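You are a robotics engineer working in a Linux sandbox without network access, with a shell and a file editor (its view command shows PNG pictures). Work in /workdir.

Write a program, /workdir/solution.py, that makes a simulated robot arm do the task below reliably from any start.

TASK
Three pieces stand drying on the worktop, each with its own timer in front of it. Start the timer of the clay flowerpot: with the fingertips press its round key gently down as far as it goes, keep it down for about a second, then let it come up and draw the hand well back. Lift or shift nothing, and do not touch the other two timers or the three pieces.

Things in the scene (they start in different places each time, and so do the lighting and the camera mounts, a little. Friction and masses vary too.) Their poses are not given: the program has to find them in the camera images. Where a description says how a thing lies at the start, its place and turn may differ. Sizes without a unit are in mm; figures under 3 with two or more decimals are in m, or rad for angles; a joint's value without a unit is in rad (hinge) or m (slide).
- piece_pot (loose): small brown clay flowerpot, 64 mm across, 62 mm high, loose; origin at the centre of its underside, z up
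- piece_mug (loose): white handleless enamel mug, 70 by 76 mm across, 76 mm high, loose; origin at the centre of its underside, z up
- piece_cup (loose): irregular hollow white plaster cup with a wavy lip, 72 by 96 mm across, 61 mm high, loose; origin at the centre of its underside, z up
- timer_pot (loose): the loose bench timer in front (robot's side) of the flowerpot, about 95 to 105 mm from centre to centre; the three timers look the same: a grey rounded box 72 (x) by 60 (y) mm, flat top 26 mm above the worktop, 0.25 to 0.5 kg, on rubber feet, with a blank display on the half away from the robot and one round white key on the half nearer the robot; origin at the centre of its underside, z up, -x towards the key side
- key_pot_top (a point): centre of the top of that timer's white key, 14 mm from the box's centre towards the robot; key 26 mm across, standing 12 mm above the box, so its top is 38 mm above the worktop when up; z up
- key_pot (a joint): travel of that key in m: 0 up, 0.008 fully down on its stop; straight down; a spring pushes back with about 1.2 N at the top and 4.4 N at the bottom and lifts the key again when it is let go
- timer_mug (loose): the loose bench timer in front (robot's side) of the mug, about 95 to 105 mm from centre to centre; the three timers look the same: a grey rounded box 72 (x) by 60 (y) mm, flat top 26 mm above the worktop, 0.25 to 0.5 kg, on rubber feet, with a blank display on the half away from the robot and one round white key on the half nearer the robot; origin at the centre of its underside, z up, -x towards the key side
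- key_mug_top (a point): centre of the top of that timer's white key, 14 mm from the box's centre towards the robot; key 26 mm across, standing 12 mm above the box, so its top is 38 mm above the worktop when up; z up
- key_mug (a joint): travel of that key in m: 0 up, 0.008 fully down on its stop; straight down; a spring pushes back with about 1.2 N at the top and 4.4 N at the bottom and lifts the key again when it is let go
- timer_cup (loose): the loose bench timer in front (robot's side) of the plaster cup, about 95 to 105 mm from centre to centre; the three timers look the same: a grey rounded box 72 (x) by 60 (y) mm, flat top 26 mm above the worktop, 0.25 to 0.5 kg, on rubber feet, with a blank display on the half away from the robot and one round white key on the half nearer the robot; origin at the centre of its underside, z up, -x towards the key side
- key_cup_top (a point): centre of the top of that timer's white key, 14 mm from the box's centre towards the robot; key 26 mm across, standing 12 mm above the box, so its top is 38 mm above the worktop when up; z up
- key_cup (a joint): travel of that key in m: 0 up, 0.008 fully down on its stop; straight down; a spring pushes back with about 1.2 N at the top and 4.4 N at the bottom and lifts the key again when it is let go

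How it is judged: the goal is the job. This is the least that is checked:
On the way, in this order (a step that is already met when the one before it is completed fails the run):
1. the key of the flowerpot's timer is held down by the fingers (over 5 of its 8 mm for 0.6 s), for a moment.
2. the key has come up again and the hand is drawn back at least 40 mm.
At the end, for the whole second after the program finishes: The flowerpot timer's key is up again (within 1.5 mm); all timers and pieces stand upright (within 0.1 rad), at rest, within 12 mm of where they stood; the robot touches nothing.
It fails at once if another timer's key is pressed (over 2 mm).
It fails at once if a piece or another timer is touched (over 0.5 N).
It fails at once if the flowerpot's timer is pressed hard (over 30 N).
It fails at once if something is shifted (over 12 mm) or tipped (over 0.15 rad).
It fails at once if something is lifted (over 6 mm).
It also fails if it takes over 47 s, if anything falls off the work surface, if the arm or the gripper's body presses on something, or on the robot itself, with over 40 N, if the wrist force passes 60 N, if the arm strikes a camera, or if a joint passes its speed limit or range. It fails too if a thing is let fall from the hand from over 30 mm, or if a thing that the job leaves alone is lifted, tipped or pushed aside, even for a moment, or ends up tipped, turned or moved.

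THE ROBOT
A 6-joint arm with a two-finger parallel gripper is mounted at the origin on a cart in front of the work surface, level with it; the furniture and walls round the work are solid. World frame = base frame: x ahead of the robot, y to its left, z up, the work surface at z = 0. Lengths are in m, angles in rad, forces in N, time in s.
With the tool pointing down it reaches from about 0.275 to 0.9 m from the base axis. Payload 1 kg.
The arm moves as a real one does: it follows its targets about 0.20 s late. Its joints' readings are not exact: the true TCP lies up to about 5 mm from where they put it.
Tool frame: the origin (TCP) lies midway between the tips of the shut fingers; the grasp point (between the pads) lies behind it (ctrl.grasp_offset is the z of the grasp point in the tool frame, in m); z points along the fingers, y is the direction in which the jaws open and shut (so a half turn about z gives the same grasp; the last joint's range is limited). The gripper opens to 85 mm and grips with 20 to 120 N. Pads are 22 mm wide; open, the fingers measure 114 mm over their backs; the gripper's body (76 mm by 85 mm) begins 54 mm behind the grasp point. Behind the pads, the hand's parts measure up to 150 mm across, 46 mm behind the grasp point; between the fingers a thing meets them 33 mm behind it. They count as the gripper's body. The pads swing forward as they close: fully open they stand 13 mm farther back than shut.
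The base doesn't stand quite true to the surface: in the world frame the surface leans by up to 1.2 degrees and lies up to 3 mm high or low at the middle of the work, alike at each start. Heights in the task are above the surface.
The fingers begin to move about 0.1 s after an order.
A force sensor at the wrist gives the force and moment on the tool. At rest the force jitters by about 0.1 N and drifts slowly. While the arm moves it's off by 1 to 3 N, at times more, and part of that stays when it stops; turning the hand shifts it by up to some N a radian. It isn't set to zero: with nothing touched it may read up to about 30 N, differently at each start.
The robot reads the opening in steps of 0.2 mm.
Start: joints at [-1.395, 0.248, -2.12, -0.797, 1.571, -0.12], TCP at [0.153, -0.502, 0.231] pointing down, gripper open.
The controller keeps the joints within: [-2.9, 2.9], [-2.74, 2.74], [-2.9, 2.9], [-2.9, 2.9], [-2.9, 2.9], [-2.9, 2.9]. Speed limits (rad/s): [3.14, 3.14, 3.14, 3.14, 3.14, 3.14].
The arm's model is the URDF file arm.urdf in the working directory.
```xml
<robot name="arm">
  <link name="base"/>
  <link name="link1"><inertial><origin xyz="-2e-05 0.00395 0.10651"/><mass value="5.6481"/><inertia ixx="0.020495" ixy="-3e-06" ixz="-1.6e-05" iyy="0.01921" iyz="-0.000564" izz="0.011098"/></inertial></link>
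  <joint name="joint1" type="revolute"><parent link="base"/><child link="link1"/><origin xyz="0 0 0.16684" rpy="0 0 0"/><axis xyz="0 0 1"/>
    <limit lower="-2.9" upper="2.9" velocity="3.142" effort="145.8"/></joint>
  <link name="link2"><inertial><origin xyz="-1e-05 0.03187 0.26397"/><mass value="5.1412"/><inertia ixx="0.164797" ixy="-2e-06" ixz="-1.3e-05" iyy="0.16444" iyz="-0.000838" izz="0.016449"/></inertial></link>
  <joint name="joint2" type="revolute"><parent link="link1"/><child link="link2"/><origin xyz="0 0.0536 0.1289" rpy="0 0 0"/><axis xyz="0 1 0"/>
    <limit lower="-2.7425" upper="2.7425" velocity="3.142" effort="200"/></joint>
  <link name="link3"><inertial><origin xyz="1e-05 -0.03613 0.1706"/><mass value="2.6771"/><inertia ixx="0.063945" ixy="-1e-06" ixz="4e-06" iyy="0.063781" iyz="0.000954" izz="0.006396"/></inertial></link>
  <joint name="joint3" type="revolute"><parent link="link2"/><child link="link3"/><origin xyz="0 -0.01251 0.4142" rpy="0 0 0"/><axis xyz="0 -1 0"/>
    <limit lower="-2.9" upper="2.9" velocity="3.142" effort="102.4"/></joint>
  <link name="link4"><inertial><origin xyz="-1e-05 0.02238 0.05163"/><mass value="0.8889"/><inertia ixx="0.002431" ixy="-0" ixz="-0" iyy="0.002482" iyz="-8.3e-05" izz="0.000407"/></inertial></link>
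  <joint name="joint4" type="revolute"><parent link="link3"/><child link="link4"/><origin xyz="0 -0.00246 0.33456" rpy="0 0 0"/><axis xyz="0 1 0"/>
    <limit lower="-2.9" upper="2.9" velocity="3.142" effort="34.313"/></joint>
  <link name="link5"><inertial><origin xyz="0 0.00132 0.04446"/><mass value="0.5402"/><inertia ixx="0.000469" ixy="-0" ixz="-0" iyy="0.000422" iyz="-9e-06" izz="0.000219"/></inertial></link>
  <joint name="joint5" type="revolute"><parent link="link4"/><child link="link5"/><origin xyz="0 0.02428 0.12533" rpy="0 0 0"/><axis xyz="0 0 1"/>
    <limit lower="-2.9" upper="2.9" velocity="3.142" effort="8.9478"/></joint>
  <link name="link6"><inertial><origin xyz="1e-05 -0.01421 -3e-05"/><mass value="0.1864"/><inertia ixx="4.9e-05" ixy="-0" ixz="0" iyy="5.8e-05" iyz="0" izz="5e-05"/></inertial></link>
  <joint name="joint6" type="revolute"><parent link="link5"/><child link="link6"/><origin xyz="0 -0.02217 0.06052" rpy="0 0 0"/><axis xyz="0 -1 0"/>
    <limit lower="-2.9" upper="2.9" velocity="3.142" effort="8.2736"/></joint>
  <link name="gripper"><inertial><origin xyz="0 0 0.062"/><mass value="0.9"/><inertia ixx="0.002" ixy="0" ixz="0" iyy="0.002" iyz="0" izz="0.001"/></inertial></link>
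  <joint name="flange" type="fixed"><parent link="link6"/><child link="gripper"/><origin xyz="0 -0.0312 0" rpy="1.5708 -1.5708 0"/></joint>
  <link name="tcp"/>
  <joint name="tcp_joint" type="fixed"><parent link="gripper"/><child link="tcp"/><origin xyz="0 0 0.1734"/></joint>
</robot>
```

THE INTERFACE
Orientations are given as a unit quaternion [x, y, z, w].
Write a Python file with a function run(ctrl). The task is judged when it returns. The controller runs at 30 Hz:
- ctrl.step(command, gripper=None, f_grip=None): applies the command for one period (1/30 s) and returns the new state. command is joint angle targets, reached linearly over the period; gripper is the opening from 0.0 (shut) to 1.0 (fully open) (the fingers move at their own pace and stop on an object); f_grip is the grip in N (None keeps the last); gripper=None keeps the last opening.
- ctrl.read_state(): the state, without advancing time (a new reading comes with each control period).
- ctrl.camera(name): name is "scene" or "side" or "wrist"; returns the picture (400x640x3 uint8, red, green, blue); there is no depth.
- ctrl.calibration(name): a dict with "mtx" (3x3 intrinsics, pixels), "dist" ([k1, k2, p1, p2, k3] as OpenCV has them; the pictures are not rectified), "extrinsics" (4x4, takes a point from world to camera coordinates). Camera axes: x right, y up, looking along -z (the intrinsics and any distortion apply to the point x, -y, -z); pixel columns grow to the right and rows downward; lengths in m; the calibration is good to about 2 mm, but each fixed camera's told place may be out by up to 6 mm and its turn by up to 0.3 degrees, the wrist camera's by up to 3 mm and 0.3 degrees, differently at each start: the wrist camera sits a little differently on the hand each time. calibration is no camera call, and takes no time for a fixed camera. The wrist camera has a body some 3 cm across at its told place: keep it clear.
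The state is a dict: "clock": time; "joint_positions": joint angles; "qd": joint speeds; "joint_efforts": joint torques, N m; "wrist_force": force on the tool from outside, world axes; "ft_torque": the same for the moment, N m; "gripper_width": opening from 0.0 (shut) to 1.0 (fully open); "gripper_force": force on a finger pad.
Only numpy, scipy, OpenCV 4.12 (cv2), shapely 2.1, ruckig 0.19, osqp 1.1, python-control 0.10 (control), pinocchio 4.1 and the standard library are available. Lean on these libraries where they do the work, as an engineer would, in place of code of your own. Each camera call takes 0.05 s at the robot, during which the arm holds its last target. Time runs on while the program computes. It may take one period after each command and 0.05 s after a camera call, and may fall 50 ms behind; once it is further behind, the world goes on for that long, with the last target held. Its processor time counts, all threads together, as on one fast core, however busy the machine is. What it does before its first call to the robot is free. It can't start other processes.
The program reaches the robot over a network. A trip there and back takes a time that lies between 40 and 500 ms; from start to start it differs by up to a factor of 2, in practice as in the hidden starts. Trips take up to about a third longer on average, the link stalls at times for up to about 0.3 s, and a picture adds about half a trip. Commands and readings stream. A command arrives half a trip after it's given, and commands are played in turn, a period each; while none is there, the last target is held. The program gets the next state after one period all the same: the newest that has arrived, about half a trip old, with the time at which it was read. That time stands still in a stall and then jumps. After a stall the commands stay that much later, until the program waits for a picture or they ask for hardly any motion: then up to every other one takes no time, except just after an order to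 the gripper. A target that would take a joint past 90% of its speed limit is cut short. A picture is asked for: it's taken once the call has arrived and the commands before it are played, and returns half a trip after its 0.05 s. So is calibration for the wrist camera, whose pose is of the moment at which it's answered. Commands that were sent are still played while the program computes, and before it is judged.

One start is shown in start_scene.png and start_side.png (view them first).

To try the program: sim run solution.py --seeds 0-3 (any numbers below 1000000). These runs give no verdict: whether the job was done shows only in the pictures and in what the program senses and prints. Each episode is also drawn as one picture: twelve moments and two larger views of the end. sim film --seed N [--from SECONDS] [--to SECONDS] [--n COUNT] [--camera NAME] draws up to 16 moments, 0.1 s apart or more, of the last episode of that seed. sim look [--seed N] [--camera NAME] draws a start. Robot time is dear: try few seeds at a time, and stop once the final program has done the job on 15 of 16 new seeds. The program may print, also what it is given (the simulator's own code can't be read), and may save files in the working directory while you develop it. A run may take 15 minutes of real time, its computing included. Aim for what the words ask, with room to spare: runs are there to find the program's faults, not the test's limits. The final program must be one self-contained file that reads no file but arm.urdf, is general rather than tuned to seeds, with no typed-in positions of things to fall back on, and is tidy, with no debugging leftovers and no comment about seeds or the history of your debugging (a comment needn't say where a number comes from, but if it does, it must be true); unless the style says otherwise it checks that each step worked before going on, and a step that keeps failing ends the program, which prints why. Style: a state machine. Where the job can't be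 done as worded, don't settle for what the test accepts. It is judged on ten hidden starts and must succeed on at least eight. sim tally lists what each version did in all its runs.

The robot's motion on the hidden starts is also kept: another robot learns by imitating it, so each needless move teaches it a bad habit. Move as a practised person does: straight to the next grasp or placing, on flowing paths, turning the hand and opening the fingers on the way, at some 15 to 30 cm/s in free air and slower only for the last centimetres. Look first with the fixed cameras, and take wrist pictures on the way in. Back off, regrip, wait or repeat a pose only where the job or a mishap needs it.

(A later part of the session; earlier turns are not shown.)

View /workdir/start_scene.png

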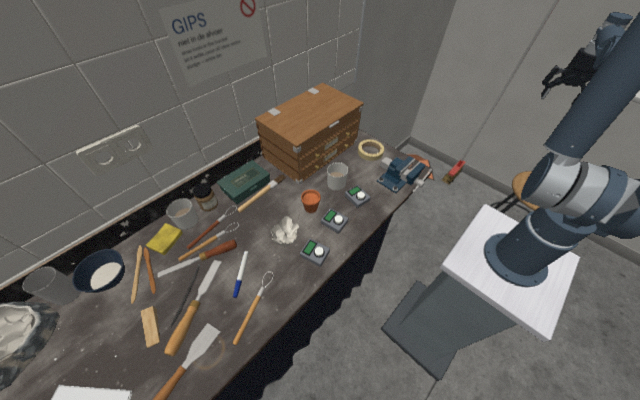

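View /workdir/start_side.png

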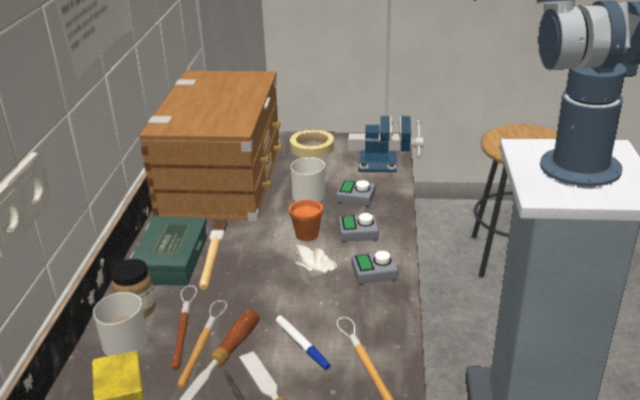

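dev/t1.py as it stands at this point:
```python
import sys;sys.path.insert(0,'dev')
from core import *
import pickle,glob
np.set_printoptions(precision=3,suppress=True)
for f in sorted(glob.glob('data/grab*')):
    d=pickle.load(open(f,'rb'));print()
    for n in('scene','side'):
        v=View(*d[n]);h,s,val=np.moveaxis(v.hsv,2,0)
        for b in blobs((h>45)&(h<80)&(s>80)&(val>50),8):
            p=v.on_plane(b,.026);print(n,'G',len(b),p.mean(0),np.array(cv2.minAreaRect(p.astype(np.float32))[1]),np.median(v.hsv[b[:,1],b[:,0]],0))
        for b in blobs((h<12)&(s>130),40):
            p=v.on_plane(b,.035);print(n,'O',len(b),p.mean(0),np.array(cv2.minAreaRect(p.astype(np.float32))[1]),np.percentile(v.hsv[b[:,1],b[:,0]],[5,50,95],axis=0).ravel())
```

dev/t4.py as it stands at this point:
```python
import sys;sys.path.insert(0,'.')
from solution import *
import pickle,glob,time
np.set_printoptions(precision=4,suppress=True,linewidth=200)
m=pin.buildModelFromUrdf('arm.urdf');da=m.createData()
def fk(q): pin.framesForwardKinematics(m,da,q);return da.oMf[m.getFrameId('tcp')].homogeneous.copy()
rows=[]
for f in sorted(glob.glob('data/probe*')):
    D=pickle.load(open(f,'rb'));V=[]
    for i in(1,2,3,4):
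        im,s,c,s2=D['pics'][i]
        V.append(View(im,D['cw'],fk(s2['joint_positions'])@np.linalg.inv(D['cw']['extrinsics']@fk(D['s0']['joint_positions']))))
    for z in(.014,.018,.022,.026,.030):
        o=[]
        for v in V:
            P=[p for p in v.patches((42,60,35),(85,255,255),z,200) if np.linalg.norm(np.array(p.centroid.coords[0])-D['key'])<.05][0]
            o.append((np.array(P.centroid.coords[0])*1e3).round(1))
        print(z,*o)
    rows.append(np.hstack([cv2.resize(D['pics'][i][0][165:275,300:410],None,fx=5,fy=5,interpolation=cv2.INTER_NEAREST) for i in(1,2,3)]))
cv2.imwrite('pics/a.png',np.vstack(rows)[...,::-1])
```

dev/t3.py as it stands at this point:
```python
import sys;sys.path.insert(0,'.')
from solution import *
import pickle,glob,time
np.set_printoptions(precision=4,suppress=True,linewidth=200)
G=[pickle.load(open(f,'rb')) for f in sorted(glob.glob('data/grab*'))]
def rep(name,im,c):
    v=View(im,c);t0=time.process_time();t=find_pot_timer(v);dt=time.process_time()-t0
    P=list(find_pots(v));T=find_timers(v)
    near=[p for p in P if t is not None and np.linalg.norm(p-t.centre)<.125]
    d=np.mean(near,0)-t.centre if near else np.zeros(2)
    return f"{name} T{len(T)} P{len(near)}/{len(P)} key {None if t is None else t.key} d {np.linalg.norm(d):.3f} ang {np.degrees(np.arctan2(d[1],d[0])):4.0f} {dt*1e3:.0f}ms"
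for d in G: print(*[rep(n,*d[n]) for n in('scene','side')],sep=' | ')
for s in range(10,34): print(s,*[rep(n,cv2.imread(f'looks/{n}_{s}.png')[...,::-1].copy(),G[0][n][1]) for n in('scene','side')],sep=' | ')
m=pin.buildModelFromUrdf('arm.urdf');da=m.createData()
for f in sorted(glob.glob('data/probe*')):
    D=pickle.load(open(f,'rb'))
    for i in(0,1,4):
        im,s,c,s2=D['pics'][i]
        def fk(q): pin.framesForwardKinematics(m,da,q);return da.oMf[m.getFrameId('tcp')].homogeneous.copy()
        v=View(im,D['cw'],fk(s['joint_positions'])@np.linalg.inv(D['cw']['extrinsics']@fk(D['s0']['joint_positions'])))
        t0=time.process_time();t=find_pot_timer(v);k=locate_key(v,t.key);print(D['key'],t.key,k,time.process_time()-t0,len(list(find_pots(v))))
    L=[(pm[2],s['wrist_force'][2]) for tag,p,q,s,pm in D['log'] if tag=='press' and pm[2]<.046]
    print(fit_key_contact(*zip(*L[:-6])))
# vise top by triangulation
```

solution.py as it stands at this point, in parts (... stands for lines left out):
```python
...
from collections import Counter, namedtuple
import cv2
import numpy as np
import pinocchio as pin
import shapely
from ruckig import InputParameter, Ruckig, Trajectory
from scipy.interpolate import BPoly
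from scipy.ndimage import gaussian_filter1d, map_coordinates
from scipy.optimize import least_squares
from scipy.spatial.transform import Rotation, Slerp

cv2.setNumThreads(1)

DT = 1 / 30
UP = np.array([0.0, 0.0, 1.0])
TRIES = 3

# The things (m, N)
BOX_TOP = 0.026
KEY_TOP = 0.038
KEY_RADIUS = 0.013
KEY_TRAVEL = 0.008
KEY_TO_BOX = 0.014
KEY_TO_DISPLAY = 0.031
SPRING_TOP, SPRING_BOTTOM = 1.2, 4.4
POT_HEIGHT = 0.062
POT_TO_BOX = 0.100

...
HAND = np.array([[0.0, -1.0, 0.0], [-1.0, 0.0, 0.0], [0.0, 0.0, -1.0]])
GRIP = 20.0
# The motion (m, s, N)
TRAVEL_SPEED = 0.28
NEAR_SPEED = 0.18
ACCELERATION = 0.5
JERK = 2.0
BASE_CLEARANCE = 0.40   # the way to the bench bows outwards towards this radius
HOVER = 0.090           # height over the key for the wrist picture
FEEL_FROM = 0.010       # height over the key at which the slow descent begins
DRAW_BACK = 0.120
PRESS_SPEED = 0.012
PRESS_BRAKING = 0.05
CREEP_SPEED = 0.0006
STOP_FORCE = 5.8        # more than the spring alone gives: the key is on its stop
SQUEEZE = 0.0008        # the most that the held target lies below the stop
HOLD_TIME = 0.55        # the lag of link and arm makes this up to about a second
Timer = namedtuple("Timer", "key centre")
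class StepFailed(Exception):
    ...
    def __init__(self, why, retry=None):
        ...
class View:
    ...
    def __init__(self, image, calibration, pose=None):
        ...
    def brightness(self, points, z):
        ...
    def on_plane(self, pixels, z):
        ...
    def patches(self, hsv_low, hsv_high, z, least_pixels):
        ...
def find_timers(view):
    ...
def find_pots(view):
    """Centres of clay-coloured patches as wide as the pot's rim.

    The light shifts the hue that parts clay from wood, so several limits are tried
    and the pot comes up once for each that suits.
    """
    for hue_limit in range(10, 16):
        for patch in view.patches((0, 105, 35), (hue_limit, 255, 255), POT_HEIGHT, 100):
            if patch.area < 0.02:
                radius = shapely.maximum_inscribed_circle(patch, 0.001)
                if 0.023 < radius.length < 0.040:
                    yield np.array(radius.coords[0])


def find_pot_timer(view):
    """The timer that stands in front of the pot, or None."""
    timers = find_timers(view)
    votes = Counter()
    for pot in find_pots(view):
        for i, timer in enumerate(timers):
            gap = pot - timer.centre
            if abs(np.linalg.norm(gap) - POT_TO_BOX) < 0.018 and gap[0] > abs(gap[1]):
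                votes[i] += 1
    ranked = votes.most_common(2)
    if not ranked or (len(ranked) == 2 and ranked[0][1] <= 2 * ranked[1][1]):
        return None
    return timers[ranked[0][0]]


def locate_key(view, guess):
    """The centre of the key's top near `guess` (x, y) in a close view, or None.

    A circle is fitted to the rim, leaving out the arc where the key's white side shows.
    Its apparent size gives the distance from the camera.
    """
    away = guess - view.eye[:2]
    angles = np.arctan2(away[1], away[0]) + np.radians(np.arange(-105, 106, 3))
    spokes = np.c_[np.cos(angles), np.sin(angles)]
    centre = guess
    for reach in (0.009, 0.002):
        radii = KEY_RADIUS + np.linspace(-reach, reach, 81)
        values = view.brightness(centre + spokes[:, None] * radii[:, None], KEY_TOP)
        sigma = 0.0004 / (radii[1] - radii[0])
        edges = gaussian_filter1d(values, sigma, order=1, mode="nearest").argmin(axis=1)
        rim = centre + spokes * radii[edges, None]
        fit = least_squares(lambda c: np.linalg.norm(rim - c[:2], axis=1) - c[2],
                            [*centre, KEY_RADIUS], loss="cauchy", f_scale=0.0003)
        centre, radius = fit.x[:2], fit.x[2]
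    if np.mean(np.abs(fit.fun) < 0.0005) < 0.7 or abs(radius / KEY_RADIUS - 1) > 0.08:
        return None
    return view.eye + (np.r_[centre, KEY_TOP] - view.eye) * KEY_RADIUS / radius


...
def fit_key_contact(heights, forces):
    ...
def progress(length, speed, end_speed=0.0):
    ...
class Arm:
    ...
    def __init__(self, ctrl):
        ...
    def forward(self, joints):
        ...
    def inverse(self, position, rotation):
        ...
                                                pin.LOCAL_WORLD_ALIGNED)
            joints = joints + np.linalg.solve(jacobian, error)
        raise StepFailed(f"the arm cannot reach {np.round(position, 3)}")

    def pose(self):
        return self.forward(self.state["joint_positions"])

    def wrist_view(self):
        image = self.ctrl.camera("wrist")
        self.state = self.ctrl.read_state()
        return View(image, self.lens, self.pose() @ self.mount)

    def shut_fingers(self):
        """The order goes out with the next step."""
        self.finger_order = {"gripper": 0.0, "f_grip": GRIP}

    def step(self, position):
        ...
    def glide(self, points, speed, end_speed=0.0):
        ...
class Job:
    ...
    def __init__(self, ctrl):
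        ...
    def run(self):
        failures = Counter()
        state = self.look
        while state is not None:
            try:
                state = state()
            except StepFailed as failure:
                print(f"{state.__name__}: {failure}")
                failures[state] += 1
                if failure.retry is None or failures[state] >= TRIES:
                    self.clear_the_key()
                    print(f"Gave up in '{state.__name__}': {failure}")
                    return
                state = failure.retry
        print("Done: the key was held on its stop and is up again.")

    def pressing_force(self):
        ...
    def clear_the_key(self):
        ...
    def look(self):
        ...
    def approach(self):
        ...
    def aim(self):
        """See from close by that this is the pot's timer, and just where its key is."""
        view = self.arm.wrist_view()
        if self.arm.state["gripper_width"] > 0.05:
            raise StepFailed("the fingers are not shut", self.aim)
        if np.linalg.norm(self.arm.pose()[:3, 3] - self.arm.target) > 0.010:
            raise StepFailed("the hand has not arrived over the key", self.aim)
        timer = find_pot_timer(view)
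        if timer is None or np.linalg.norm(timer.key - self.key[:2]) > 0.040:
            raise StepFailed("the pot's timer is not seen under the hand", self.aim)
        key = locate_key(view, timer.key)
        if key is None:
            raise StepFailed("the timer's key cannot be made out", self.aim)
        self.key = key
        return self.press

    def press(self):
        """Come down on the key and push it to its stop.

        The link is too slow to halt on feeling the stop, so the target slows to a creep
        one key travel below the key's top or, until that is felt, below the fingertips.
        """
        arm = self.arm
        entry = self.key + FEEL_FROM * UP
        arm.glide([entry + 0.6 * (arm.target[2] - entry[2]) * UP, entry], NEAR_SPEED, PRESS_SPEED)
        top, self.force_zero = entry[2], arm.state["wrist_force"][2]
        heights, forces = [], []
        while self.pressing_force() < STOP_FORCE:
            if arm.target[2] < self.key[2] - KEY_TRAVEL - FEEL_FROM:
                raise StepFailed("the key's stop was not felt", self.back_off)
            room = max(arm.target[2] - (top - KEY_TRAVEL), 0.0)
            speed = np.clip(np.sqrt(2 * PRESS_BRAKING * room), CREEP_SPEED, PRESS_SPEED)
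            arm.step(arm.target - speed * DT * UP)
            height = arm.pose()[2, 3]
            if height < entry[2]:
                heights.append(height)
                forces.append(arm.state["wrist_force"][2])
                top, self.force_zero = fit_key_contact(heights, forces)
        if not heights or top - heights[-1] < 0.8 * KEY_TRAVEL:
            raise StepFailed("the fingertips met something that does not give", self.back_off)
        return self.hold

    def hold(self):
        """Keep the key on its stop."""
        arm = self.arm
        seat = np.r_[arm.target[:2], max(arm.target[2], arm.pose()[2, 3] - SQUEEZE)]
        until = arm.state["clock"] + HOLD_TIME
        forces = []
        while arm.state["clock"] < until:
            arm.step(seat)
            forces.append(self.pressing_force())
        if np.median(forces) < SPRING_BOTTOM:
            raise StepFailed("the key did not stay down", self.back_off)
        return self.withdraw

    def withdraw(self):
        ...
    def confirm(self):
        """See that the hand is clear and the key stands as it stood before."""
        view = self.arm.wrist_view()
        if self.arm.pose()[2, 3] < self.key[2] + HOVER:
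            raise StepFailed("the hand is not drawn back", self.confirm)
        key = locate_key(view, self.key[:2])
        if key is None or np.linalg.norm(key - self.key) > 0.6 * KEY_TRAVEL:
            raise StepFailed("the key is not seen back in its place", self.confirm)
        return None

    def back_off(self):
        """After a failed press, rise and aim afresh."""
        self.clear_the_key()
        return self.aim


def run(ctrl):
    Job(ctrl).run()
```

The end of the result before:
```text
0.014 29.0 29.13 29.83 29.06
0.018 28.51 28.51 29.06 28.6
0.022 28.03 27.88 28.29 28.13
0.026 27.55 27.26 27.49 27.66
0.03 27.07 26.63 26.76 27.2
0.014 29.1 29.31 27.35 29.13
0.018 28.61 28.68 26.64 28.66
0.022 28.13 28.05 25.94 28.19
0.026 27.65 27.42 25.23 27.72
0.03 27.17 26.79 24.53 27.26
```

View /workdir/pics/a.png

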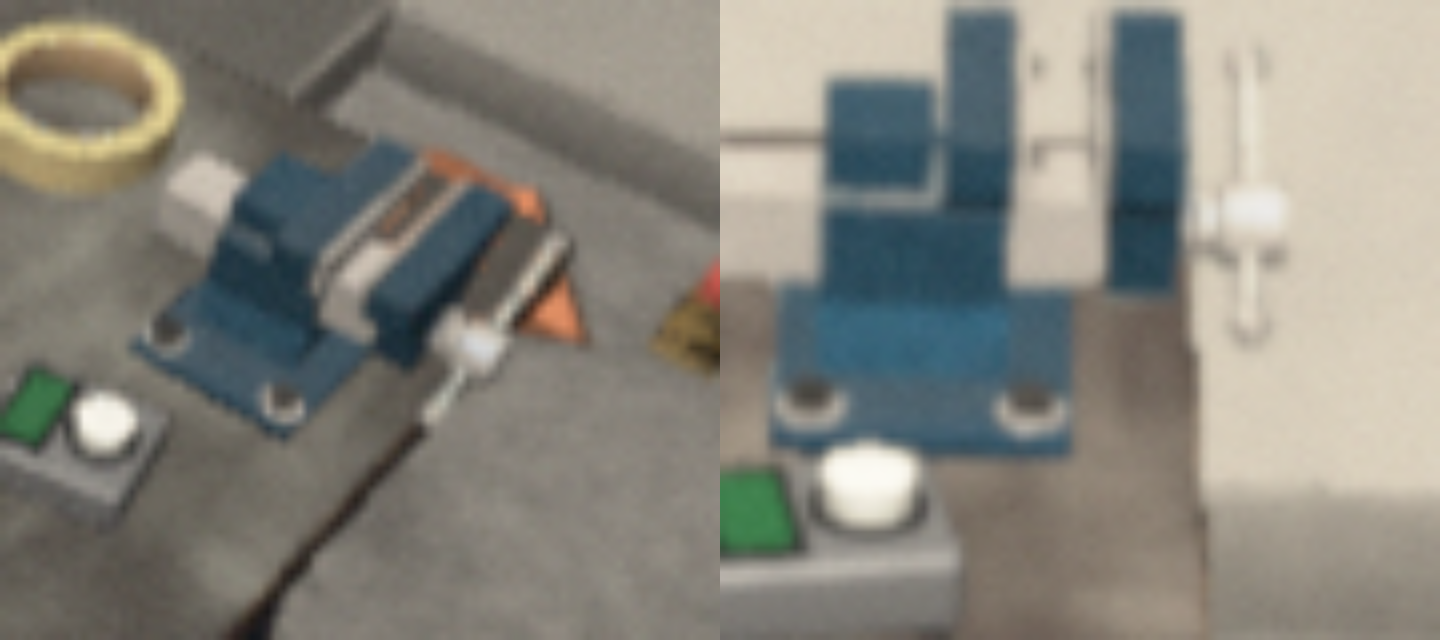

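```bash
cd /workdir; python - <<'E'
s=open('solution.py').read()
s=s.replace("KEY_RADIUS = 0.013\n","KEY_RADIUS = 0.0124     # of the key's top as it shows in the wrist pictures\n")
s=s.replace('''    def wrist_view(self):
        image''','''    def wrist_view(self):
        for _ in range(SETTLE_STEPS):
            self.step(self.target)
        image''')
s=s.replace("FEEL_FROM = 0.010 ","SETTLE_STEPS = 4        # for the arm to catch up with its target before a wrist picture\nFEEL_FROM = 0.010 ")
open('solution.py','w').write(s)
E
cat > dev/t6.py <<'E'
exec(open('dev/t4.py').read().split('rows=[]')[0])
D=pickle.load(open(sorted(glob.glob('data/grab*'))[1],'rb'))
a,b=View(*D['scene']),View(*D['side'])
for z in np.arange(.05,.14,.01): print(round(z,2),a.on_plane([397.3,147.5],z),b.on_plane([378.5,111.3],z),' near',a.on_plane([350+372/8,130+292/8],z),b.on_plane([350+392/8,110+150/8],z))
E
python dev/t6.py
cat > dev/rec.py <<'E'
import pickle,time
_src=open('solution.py').read()
exec(_src.replace('def run(ctrl)','def _run(ctrl)'))
class Rec:
    def __init__(s,c): s.c=c;s.log=[];s.pics=[];s.job=None;s.cal={}
    def read_state(s): return s.c.read_state()
    def calibration(s,n): s.cal[n]=s.c.calibration(n);return s.cal[n]
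    def camera(s,n):
        im=s.c.camera(n);s.pics.append((n,im,s.c.read_state()));return im
    def step(s,q,**k):
        st=s.c.step(q,**k);s.log.append((s.tag,s.job.arm.target.copy(),np.array(q),st));return st
def run(ctrl):
    r=Rec(ctrl);j=Job(r);r.job=j;keys=[]
    def wrap(n):
        f=getattr(j,n)
        def g():
            r.tag=n;o=f();keys.append((n,j.key.copy()));return o
        g.__name__=n;setattr(j,n,g)
    for n in 'look approach aim press hold withdraw confirm back_off'.split(): wrap(n)
    try: j.run()
    finally:
        name=f'data/rec_{time.time_ns()}.pkl';print(name)
        pickle.dump(dict(log=r.log,pics=r.pics,keys=keys,cal=r.cal,mount=j.arm.mount,zero=j.force_zero),open(name,'wb'))
E
cat > dev/ana.py <<'E'
exec(open('dev/t4.py').read().split('rows=[]')[0])
np.set_printoptions(precision=1)
fs=sorted(glob.glob('data/rec*'))[-int(sys.argv[1]):]
W=1500;plots=[];ims=[]
for f in fs:
    D=pickle.load(open(f,'rb'));L=D['log'];K=dict(D['keys'])
    t=np.array([l[3]['clock'] for l in L]);P=np.array([fk(l[3]['joint_positions'])[:3,3] for l in L]);F=np.array([l[3]['wrist_force'][2] for l in L])-D['zero'];C=np.array([l[1] for l in L])
    tag=np.array([l[0] for l in L]);i=(tag=='press')&(P[:,2]<K['aim'][2]+.01)
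    top,_=fit_key_contact(P[i,2],F[i]);low=P[:,2].min()
    ks=[]
    for n,im,s in D['pics']:
        if n=='wrist':
            v=View(im,D['cal']['wrist'],fk(s['joint_positions'])@D['mount']);ks.append(locate_key(v,K['aim'][:2]))
    ims.append([im for n,im,s in D['pics'] if n=='wrist'][0])
    a=t[top-P[:,2]>.005];b=t[F>5]
    print(f[-12:],'look',K['look'][:2]*1e3,'aim',K['aim']*1e3,'end-aim',(ks[-1]-K['aim'])*1e3,'top %.1f dz %.1f travel %.1f Fmax %.1f >5mm %.2fs stop %.2fs q6 %.2f T %.1f'%(top*1e3,(top-K['aim'][2])*1e3,(top-low)*1e3,F.max(),np.ptp(a),np.ptp(b),max(abs(l[2][5]) for l in L),t[-1]))
    im=np.full((260,W,3),255,np.uint8);X=t/12*W
    for y,c in((F/12,(0,0,255)),((P[:,2]-.02)/.06,(255,0,0)),((C[:,2]-.02)/.06,(0,160,0)),(np.r_[0,np.linalg.norm(np.diff(C,axis=0),axis=1)]*30/.3,(120,120,120)),(0*t,(0,0,0))):
        cv2.polylines(im,[np.c_[X,230-220*y].astype(np.int32)],False,c,1,cv2.LINE_AA)
    plots.append(np.hstack([im,cv2.resize(ims[-1],(416,260))[...,::-1]]))
cv2.imwrite('pics/a.png',np.vstack(plots))
E
sim run dev/rec.py --seeds 2,11,23,10 || sim run dev/rec.py --seeds 10-11
```

```text
0.05 [[ 0.449  -0.1144]] [[ 0.446  -0.1493]]  near [[ 0.3984 -0.0204]] [[ 0.3974 -0.0521]]
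0.06 [[ 0.4446 -0.1021]] [[ 0.4457 -0.1268]]  near [[ 0.3948 -0.0095]] [[ 0.3978 -0.031 ]]
0.07 [[ 0.4402 -0.0898]] [[ 0.4454 -0.1043]]  near [[0.3912 0.0013]] [[ 0.3983 -0.0099]]
0.08 [[ 0.4358 -0.0775]] [[ 0.4452 -0.0818]]  near [[0.3876 0.0121]] [[0.3987 0.0112]]
0.09 [[ 0.4315 -0.0652]] [[ 0.4449 -0.0593]]  near [[0.384 0.023]] [[0.3991 0.0323]]
0.1 [[ 0.4271 -0.0529]] [[ 0.4447 -0.0369]]  near [[0.3804 0.0338]] [[0.3996 0.0533]]
0.11 [[ 0.4227 -0.0406]] [[ 0.4444 -0.0144]]  near [[0.3768 0.0447]] [[0.4    0.0744]]
0.12 [[ 0.4183 -0.0283]] [[0.4441 0.0081]]  near [[0.3732 0.0555]] [[0.4004 0.0955]]
0.13 [[ 0.4139 -0.016 ]] [[0.4439 0.0306]]  near [[0.3696 0.0664]] [[0.4009 0.1166]]
seed 2: ran (11.32 s, 0.07 s of it while the program computed)
  peaks (forces smoothed over 0.04 s; joint_speed as a share of its limit): {'wrist_N': 9.6, 'joint_speed': 0.27}
  printed:
    Done: the key was held on its stop and is up again.
    data/rec_1799220451281542834.pkl
seed 11: ran (11.67 s)
  peaks (forces smoothed over 0.04 s; joint_speed as a share of its limit): {'wrist_N': 9.22, 'joint_speed': 0.29}
  printed:
    Done: the key was held on its stop and is up again.
    data/rec_1799220451924108653.pkl
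seed 23: ran (12.44 s)
  peaks (forces smoothed over 0.04 s; joint_speed as a share of its limit): {'wrist_N': 10.25, 'joint_speed': 0.27}
  printed:
    Done: the key was held on its stop and is up again.
    data/rec_1799220452533950377.pkl
seed 10: ran (13.07 s)
  peaks (forces smoothed over 0.04 s; joint_speed as a share of its limit): {'wrist_N': 9.12, 'joint_speed': 0.28}
  printed:
    Done: the key was held on its stop and is up again.
    data/rec_1799220452382623123.pkl
seed 2 drawn, picture: /workdir/pics/film_10_2.png
seed 10 drawn, picture: /workdir/pics/film_10_10.png
seed 11 drawn, picture: /workdir/pics/film_10_11.png
seed 23 drawn, picture: /workdir/pics/film_10_23.png
4 run
```

```bash
cd /workdir; python dev/ana.py 4
```

View /workdir/pics/a.png

View /workdir/pics/film_10_2.png

```text
81542834.pkl look [458.8 110.5] aim [457.   99.7  39.4] end-aim [-0.6 -0.1  1. ] top 39.4 dz -0.0 travel 8.1 Fmax 7.4 >5mm 1.60s stop 1.07s q6 1.67 T 9.6
24108653.pkl look [415.2 192.5] aim [412.9 199.3  38.6] end-aim [-1.1 -0.5  2.3] top 37.5 dz -1.1 travel 8.1 Fmax 7.5 >5mm 1.84s stop 1.12s q6 1.88 T 10.1
82623123.pkl look [525.1 431. ] aim [529.1 424.3  35.8] end-aim [ 0.1 -0.2  2. ] top 35.8 dz -0.0 travel 8.0 Fmax 6.8 >5mm 2.10s stop 1.23s q6 2.17 T 11.1
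33950377.pkl look [480.6 129.3] aim [483.  127.6  43.6] end-aim [-1.1 -0.2  2.4] top 39.6 dz -3.9 travel 8.3 Fmax 7.9 >5mm 1.89s stop 1.26s q6 1.71 T 10.7
```

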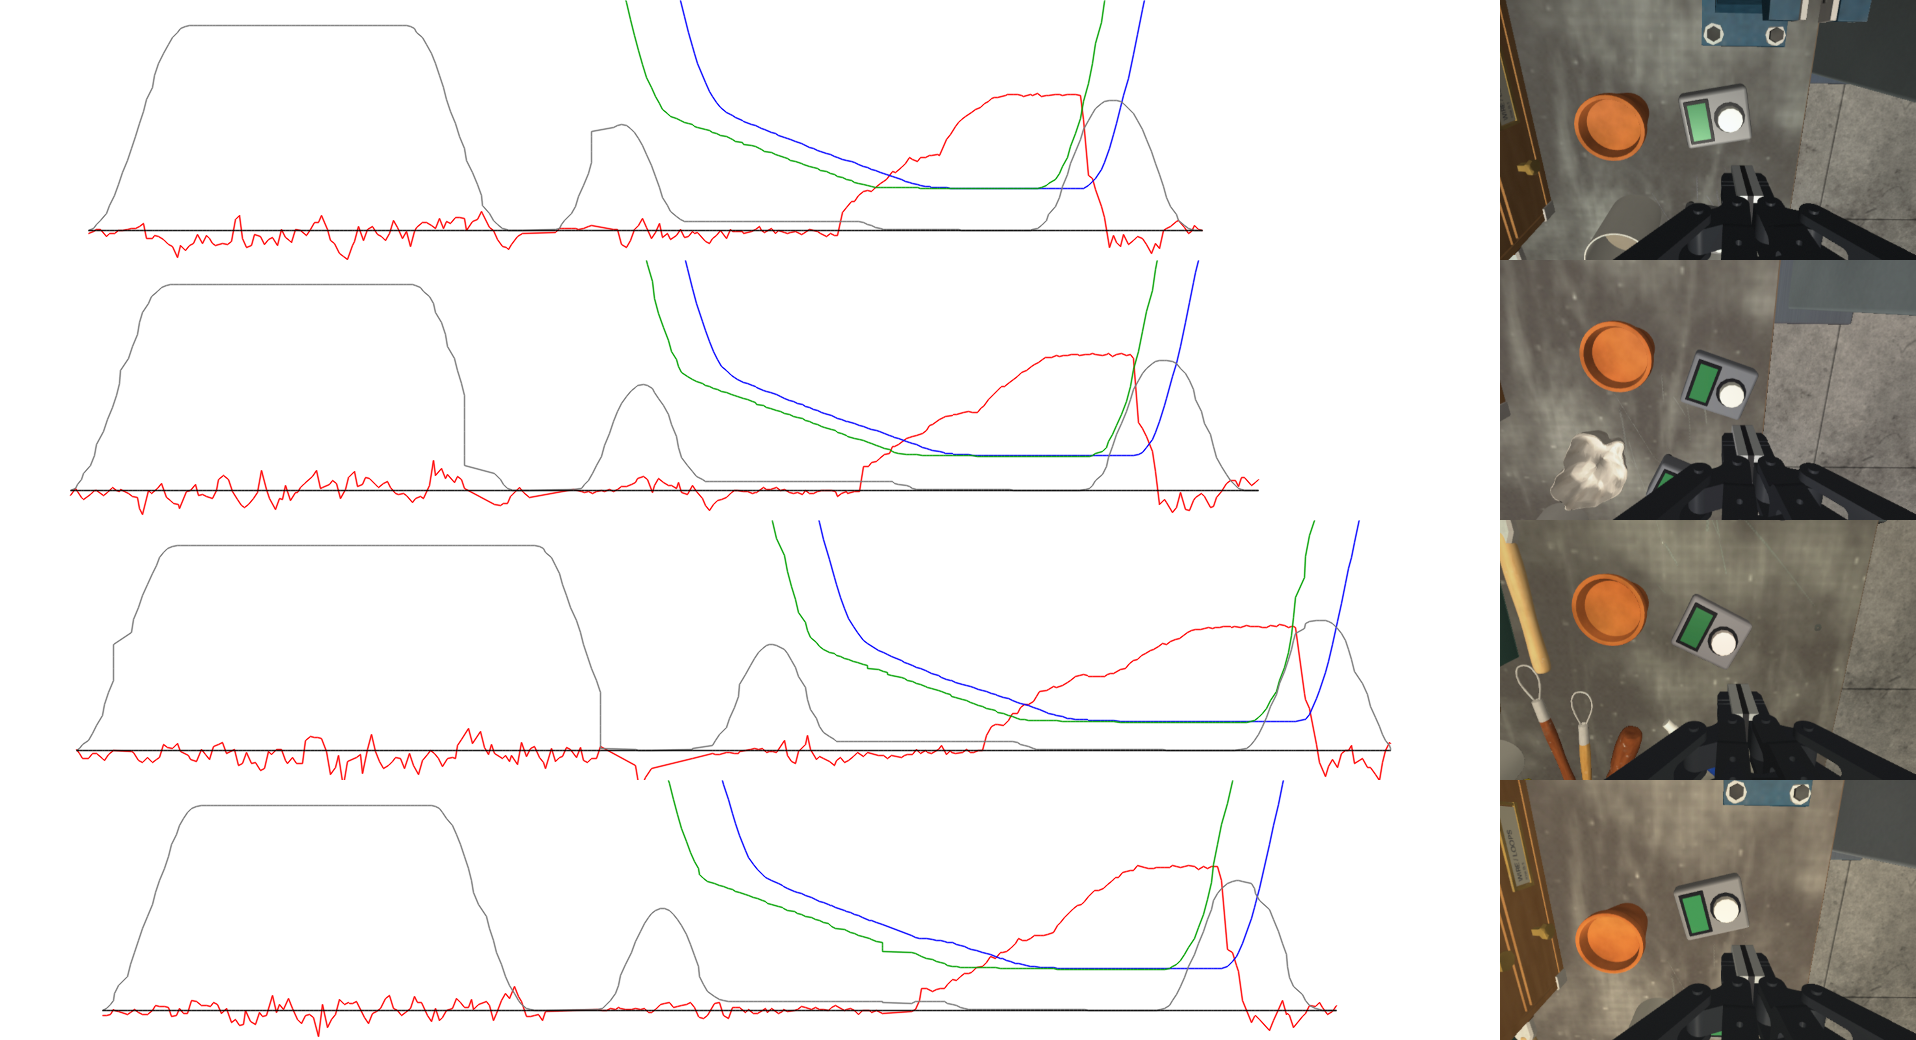

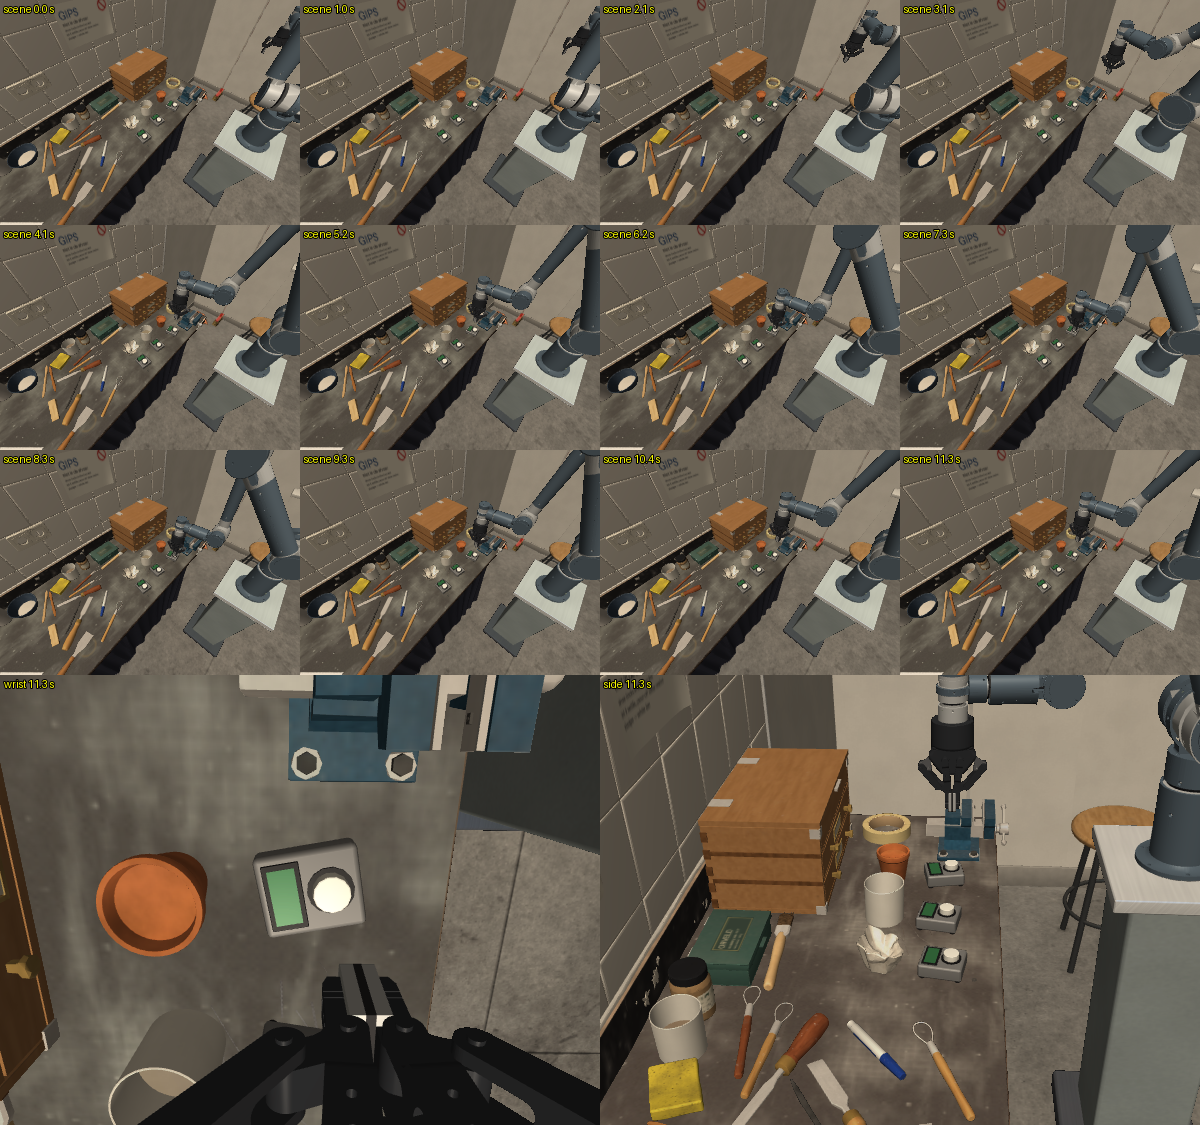

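```bash
cd /workdir; python - <<'E'
s=open('solution.py').read()
old=s[s.index("def find_pot_timer(view):"):s.index("    angles = np.arctan2")]
new='''def stands_before(point, pot, distance, slack):
    """Whether the point lies at about this distance from the pot, on the robot's side."""
    gap = pot - point
    return abs(np.linalg.norm(gap) - distance) < slack and gap[0] > abs(gap[1])


def find_pot_timer(view):
    """The timer that stands in front of the pot, or None."""
    timers = find_timers(view)
    votes = Counter(i for pot in find_pots(view) for i, timer in enumerate(timers)
                    if stands_before(timer.centre, pot, POT_TO_BOX, 0.018))
    ranked = votes.most_common(2)
    if not ranked or (len(ranked) == 2 and ranked[0][1] <= 2 * ranked[1][1]):
        return None
    return timers[ranked[0][0]]


def find_white_disc(view, near):
    """The place (x, y) within 30 mm of `near` that looks most like a key in its dark collar."""
    offsets = np.moveaxis(np.mgrid[-48:49, -48:49], 0, -1) * 0.001
    picture = view.brightness(near + offsets, KEY_TOP)
    radius = np.linalg.norm(offsets[30:-30, 30:-30], axis=2)
    disc, collar = radius < KEY_RADIUS, (radius > KEY_RADIUS + 0.001) & (radius < KEY_RADIUS + 0.004)
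    contrast = correlate(picture, disc / disc.sum() - collar / collar.sum(), mode="valid")
    return near + offsets[18:-18, 18:-18].reshape(-1, 2)[contrast.argmax()]


def locate_key(view, near):
    """The centre of the top of the key near the place (x, y) in a close view, or None.

    A circle is fitted to the rim, leaving out the arc where the key's white side shows.
    Its apparent size gives the distance from the camera.
    """
    centre = find_white_disc(view, near)
    away = centre - view.eye[:2]
'''
s=s.replace(old,new)
s=s.replace("    centre = guess\n    for reach in (0.009, 0.002):","    for reach in (0.005, 0.002):")
s=s.replace("from scipy.spatial","from scipy.signal import correlate\nfrom scipy.spatial")
old=s[s.index("        timer = find_pot_timer(view)\n        if timer is None or"):s.index("        self.key = key\n")]
s=s.replace(old,'''        key = locate_key(view, self.key[:2])
        if key is None:
            raise StepFailed("no key is seen under the hand", self.aim)
        if not any(stands_before(key[:2], pot, POT_TO_BOX + KEY_TO_BOX, 0.025)
                   for pot in find_pots(view)):
            raise StepFailed("the pot is not seen behind this timer", self.aim)
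''')
s=s.replace("range(10, 16)","range(10, 19)")
open('solution.py','w').write(s)
E
cat > dev/stress.py <<'E'
exec(open('dev/t4.py').read().split('rows=[]')[0])
np.set_printoptions(precision=1)
rng=np.random.default_rng(0)
def light(im,g,tint,haze): return np.clip(im*g*np.array(tint)+haze,0,255).astype(np.uint8)
C=[(1,(1,1,1),0),(.6,(1,1,1),0),(1.35,(1,1,1),0),(1,(1.08,1,.88),0),(1,(.92,1,1.1),0),(1,(.95,1.05,1),0),(1,(1,1,1),35)]
for f in sorted(glob.glob('data/rec*')):
    D=pickle.load(open(f,'rb'));K=dict(D['keys']);n,im,s=[p for p in D['pics'] if p[0]=='wrist'][0];o=[]
    for c in C:
        v=View(light(im,*c),D['cal']['wrist'],fk(s['joint_positions'])@D['mount'])
        t0=time.process_time();k=locate_key(v,K['aim'][:2]+rng.uniform(-.025,.025,2))
        n=sum(stands_before(K['aim'][:2],p,.114,.025) for p in find_pots(v));dt=time.process_time()-t0
        o.append(f"{None if k is None else (k-K['aim'])*1e3} p{n}")
    print(*o,'%.0fms'%(dt*1e3))
G=pickle.load(open(sorted(glob.glob('data/grab*'))[0],'rb'))
for n in('scene','side'):
    bad=[]
    for s in range(10,34):
        im=cv2.imread(f'looks/{n}_{s}.png')[...,::-1].copy();r=find_pot_timer(View(im,G[n][1]))
        for i,c in enumerate(C):
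            t=find_pot_timer(View(light(im,*c),G[n][1]))
            if t is None: bad.append((s,i,'none'))
            elif np.linalg.norm(t.key-r.key)>.012: bad.append((s,i,'off %.0f'%(1e3*np.linalg.norm(t.key-r.key))))
    print(n,bad)
E
python dev/stress.py; python dev/t3.py | head -28 | cut -c1-170
```

```text
[ 0.  -0.1  0.2] p7 [ 0.  -0.1  0.2] p7 [ 0.2 -0.6  2.4] p7 [-0.   0.  -0.1] p7 [ 0.1 -0.3  0.9] p6 [ 0.1 -0.2  0.6] p5 [ 0.1 -0.3  1.1] p7 47ms
[-0.   0.1 -0.2] p7 [-0.   0.  -0.1] p7 [ 0.1 -0.5  1.7] p6 [-0.   0.  -0.1] p8 [ 0.1 -0.2  0.7] p6 [-0.   0.1 -0.1] p5 [ 0.1 -0.2  0.5] p7 36ms
[ 0. -0.  0.] p7 [-0.   0.  -0.1] p7 [ 0.1 -0.5  1.8] p6 [ 0.  -0.   0.1] p7 [ 0.1 -0.3  0.9] p6 [-0.   0.  -0.1] p5 [ 0.  -0.1  0.2] p7 56ms
[ 0.  -0.1  0.1] p7 [ 0. -0.  0.] p7 [ 0.1 -0.3  1.3] p4 [ 0. -0.  0.] p7 [ 0.1 -0.3  1. ] p6 [ 0.  -0.   0.1] p5 [ 0.  -0.1  0.4] p6 45ms
scene []
side []
scene T3 P8/11 key [0.4136 0.333 ] d 0.094 ang   -2 55ms | side T4 P8/8 key [0.4104 0.3282] d 0.095 ang    3 45ms
scene T3 P8/8 key [0.4534 0.1069] d 0.094 ang    2 48ms | side T4 P7/10 key [0.464  0.1173] d 0.096 ang    4 76ms
scene T3 P9/11 key [0.4059 0.3598] d 0.101 ang   15 60ms | side T3 P8/11 key [0.409  0.3744] d 0.103 ang   16 65ms
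scene T3 P9/9 key [0.4529 0.2576] d 0.095 ang  -11 71ms | side T3 P8/8 key [0.4503 0.2463] d 0.099 ang  -11 45ms
10 | scene T3 P9/12 key [0.5433 0.4399] d 0.094 ang  -20 45ms | side T3 P8/11 key [0.5252 0.4213] d 0.095 ang  -19 45ms
11 | scene T3 P8/8 key [0.4344 0.2057] d 0.097 ang  -23 50ms | side T3 P9/12 key [0.398  0.2069] d 0.099 ang  -22 44ms
12 | scene T3 P9/9 key [0.4633 0.3953] d 0.098 ang   18 37ms | side T4 P9/10 key [0.4126 0.3932] d 0.101 ang   11 48ms
13 | scene T3 P9/11 key [0.4539 0.4552] d 0.098 ang   11 30ms | side T3 P8/11 key [0.4013 0.4479] d 0.101 ang   11 29ms
14 | scene T3 P3/5 key [0.4906 0.2683] d 0.094 ang  -14 31ms | side T3 P8/11 key [0.4769 0.2581] d 0.099 ang  -19 35ms
15 | scene T3 P9/9 key [0.4325 0.1888] d 0.087 ang  -13 33ms | side T3 P8/8 key [0.3907 0.173 ] d 0.093 ang  -10 27ms
16 | scene T3 P9/9 key [0.5134 0.4861] d 0.093 ang   -4 30ms | side T3 P8/8 key [0.492  0.4444] d 0.099 ang   -6 30ms
17 | scene T3 P8/10 key [0.4825 0.1092] d 0.092 ang    8 30ms | side T4 P8/8 key [0.4718 0.0603] d 0.098 ang   10 40ms
18 | scene T3 P9/10 key [0.4225 0.1431] d 0.090 ang  -16 38ms | side T3 P9/10 key [0.3905 0.0929] d 0.092 ang  -15 31ms
19 | scene T3 P8/8 key [0.4937 0.3346] d 0.094 ang   -4 31ms | side T3 P8/11 key [0.4703 0.3179] d 0.095 ang   -3 34ms
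20 | scene T3 P9/11 key [0.4851 0.2008] d 0.099 ang  -11 33ms | side T3 P8/8 key [0.4449 0.1666] d 0.103 ang   -9 28ms
21 | scene T3 P9/9 key [0.4481 0.3805] d 0.097 ang    1 29ms | side T3 P8/9 key [0.4264 0.3964] d 0.101 ang    4 31ms
22 | scene T3 P9/9 key [0.4763 0.3999] d 0.094 ang   -1 24ms | side T3 P8/8 key [0.4676 0.4087] d 0.100 ang    2 30ms
23 | scene T3 P9/9 key [0.5136 0.1355] d 0.100 ang   14 39ms | side T3 P8/11 key [0.484  0.1558] d 0.099 ang   15 30ms
24 | scene T4 P8/9 key [0.4175 0.2318] d 0.100 ang    5 34ms | side T3 P8/8 key [0.402  0.2091] d 0.103 ang    8 28ms
25 | scene T3 P8/8 key [0.4556 0.3656] d 0.093 ang   -4 28ms | side T5 P8/8 key [0.4582 0.3275] d 0.098 ang    3 30ms
26 | scene T3 P9/11 key [0.4924 0.337 ] d 0.094 ang    1 27ms | side T3 P8/10 key [0.4663 0.3218] d 0.101 ang   -6 30ms
27 | scene T3 P8/9 key [0.52   0.1244] d 0.091 ang    4 30ms | side T3 P8/11 key [0.4699 0.0788] d 0.096 ang   -2 30ms
28 | scene T3 P8/8 key [0.4139 0.2827] d 0.097 ang   10 22ms | side T3 P8/10 key [0.3936 0.2498] d 0.103 ang    5 34ms
29 | scene T3 P8/9 key [0.506  0.1494] d 0.090 ang   11 33ms | side T3 P8/11 key [0.4623 0.0783] d 0.096 ang    1 46ms
30 | scene T3 P8/8 key [0.4758 0.4255] d 0.095 ang   -3 38ms | side T3 P8/11 key [0.44   0.4288] d 0.100 ang   -2 39ms
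31 | scene T3 P9/9 key [0.5237 0.3583] d 0.099 ang   -2 27ms | side T3 P8/10 key [0.5073 0.3916] d 0.099 ang    1 34ms
32 | scene T3 P9/9 key [0.4348 0.2236] d 0.098 ang    0 27ms | side T3 P9/11 key [0.4034 0.1492] d 0.102 ang    4 45ms
33 | scene T3 P9/9 key [0.4391 0.3729] d 0.096 ang   16 34ms | side T3 P9/9 key [0.4118 0.3591] d 0.101 ang   12 42ms
```

```bash
cd /workdir; python - <<'E'
s=open('solution.py').read()
s=s.replace('''                print(f"{state.__name__}: {failure}")
                failures[state] += 1''','''                failures[state] += 1''')
s=s.replace('''                    return
                state = failure.retry
        print("Done: the key was held on its stop and is up again.")''','''                    return
                print(f"Trying again after '{state.__name__}': {failure}")
                state = failure.retry
        print("Done: the key is up again and the hand is clear.")''')
s=s.replace('''does not give", self.back_off)
''','''does not give", self.back_off)
        print(f"The key is on its stop, {1000 * (top - heights[-1]):.1f} mm down.")
''')
s=s.replace('''did not stay down", self.back_off)
''','''did not stay down", self.back_off)
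        print(f"It was held there with {np.median(forces):.1f} N.")
''')
open('solution.py','w').write(s)
E
cat > dev/mock.py <<'E'
exec(open('dev/t4.py').read().split('rows=[]')[0])
import io,contextlib
G=pickle.load(open(sorted(glob.glob('data/grab*'))[0],'rb'))
class Fake:
    def __init__(s,top,delay,stall,seed,noise=.15):
        s.top,s.delay,s.stall,s.noise=top,delay,stall,noise;s.r=np.random.default_rng(seed);s.q=[G['state']['joint_positions']];s.x=s.q[0];s.n=0;s.F=[];s.st=dict(G['state'],clock=0)
    def calibration(s,n): return G[n][1]
    def read_state(s): return s.st
    def step(s,q,**k):
        s.q.append(q);s.n+=1;s.x=s.x+.35*(s.q[max(0,s.n-s.delay)]-s.x);d=s.top-fk(s.x)[2,3]
        f=0 if d<0 else 1.2+400*min(d,.008)+7000*max(d-.008,0);s.F.append(f)
        if not s.stall<=s.n<s.stall+9: s.st=dict(clock=s.n/30,joint_positions=s.x,wrist_force=np.array([0,0,f-9+s.r.normal()*s.noise]),gripper_width=0)
        return s.st
rng=np.random.default_rng(1)
for delay in(7,13,20):
    for err in(-.008,-.004,0,.004,.008):
        o=[]
        for k in range(8):
            key=np.array([rng.uniform(.37,.58),rng.uniform(.05,.53),.038]);c=Fake(.038+err,delay,10**6,k,.25);j=Job(c);j.key=key
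            j.approach()
            for i in range(25): j.arm.step(j.arm.target)
            c.stall=c.n+rng.integers(35,110);n0=c.n
            try:
                with contextlib.redirect_stdout(io.StringIO()): j.press();j.hold();j.withdraw()
                o.append('%.0fN/%.1fs'%(max(c.F),(c.n-n0)/30))
            except StepFailed as e: o.append('FAIL(%s %.0fN)'%(e,max(c.F)))
        print(delay,err,*o)
c=Fake(-1,8,10**6,0);j=Job(c);j.key=np.array([.45,.3,.038]);j.look=lambda:j.approach;j.aim=lambda:j.press;j.run();print(c.n/30,j.arm.target)
E
python dev/mock.py
```

```text
7 -0.008 7N/6.3s 7N/5.7s 8N/5.6s 7N/6.0s 7N/6.4s 7N/5.7s 8N/5.6s 7N/5.6s
7 -0.004 7N/5.8s 7N/6.0s 8N/5.6s 7N/5.5s 7N/5.7s 7N/6.0s 7N/5.7s 7N/5.8s
7 0 7N/5.2s 7N/5.4s 8N/5.9s 7N/5.3s 8N/5.5s 7N/5.1s 7N/5.4s 8N/5.5s
7 0.004 7N/5.0s 7N/4.9s 7N/5.2s 7N/5.0s 7N/5.4s 8N/5.6s 7N/5.1s 7N/5.1s
7 0.008 7N/5.0s 7N/4.7s 7N/5.2s 7N/5.1s 7N/4.8s 7N/4.5s 8N/5.3s 8N/4.9s
13 -0.008 7N/6.1s 8N/6.4s 8N/6.1s 8N/6.4s 8N/6.5s 8N/6.2s 8N/6.2s 8N/6.3s
13 -0.004 8N/6.1s 8N/5.9s 8N/5.7s 8N/6.0s 8N/6.2s 8N/5.9s 8N/5.9s 8N/5.9s
13 0 8N/6.0s 8N/5.6s 8N/5.8s 8N/5.6s 8N/5.8s 8N/5.9s 8N/5.6s 8N/6.0s
13 0.004 8N/5.3s 8N/5.4s 8N/5.1s 8N/5.2s 9N/5.5s 8N/5.2s 9N/5.4s 8N/5.2s
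13 0.008 8N/5.1s 9N/5.2s 8N/5.4s 9N/4.5s 8N/5.1s 8N/5.3s 8N/5.2s 8N/5.2s
20 -0.008 9N/6.7s 9N/7.0s 8N/6.9s 9N/7.1s 9N/6.7s 9N/6.6s 9N/7.0s 9N/6.9s
20 -0.004 9N/6.2s 9N/6.2s 9N/6.2s 9N/6.2s 9N/6.5s 9N/6.8s 9N/6.5s 9N/6.1s
20 0 9N/6.1s 9N/6.1s 9N/6.7s 9N/5.9s 9N/6.2s 9N/6.3s 9N/6.2s 9N/5.8s
20 0.004 9N/5.4s 9N/5.9s 9N/5.8s 9N/5.8s 9N/5.9s 9N/6.8s 9N/5.5s 9N/5.9s
20 0.008 9N/5.8s 9N/5.4s 9N/5.9s 10N/5.6s 9N/5.6s 9N/5.8s 9N/5.4s 9N/5.8s
Trying again after 'press': the key's stop was not felt
Trying again after 'press': the key's stop was not felt
Gave up in 'press': the key's stop was not felt
17.966666666666665 [0.45  0.3   0.128]
```

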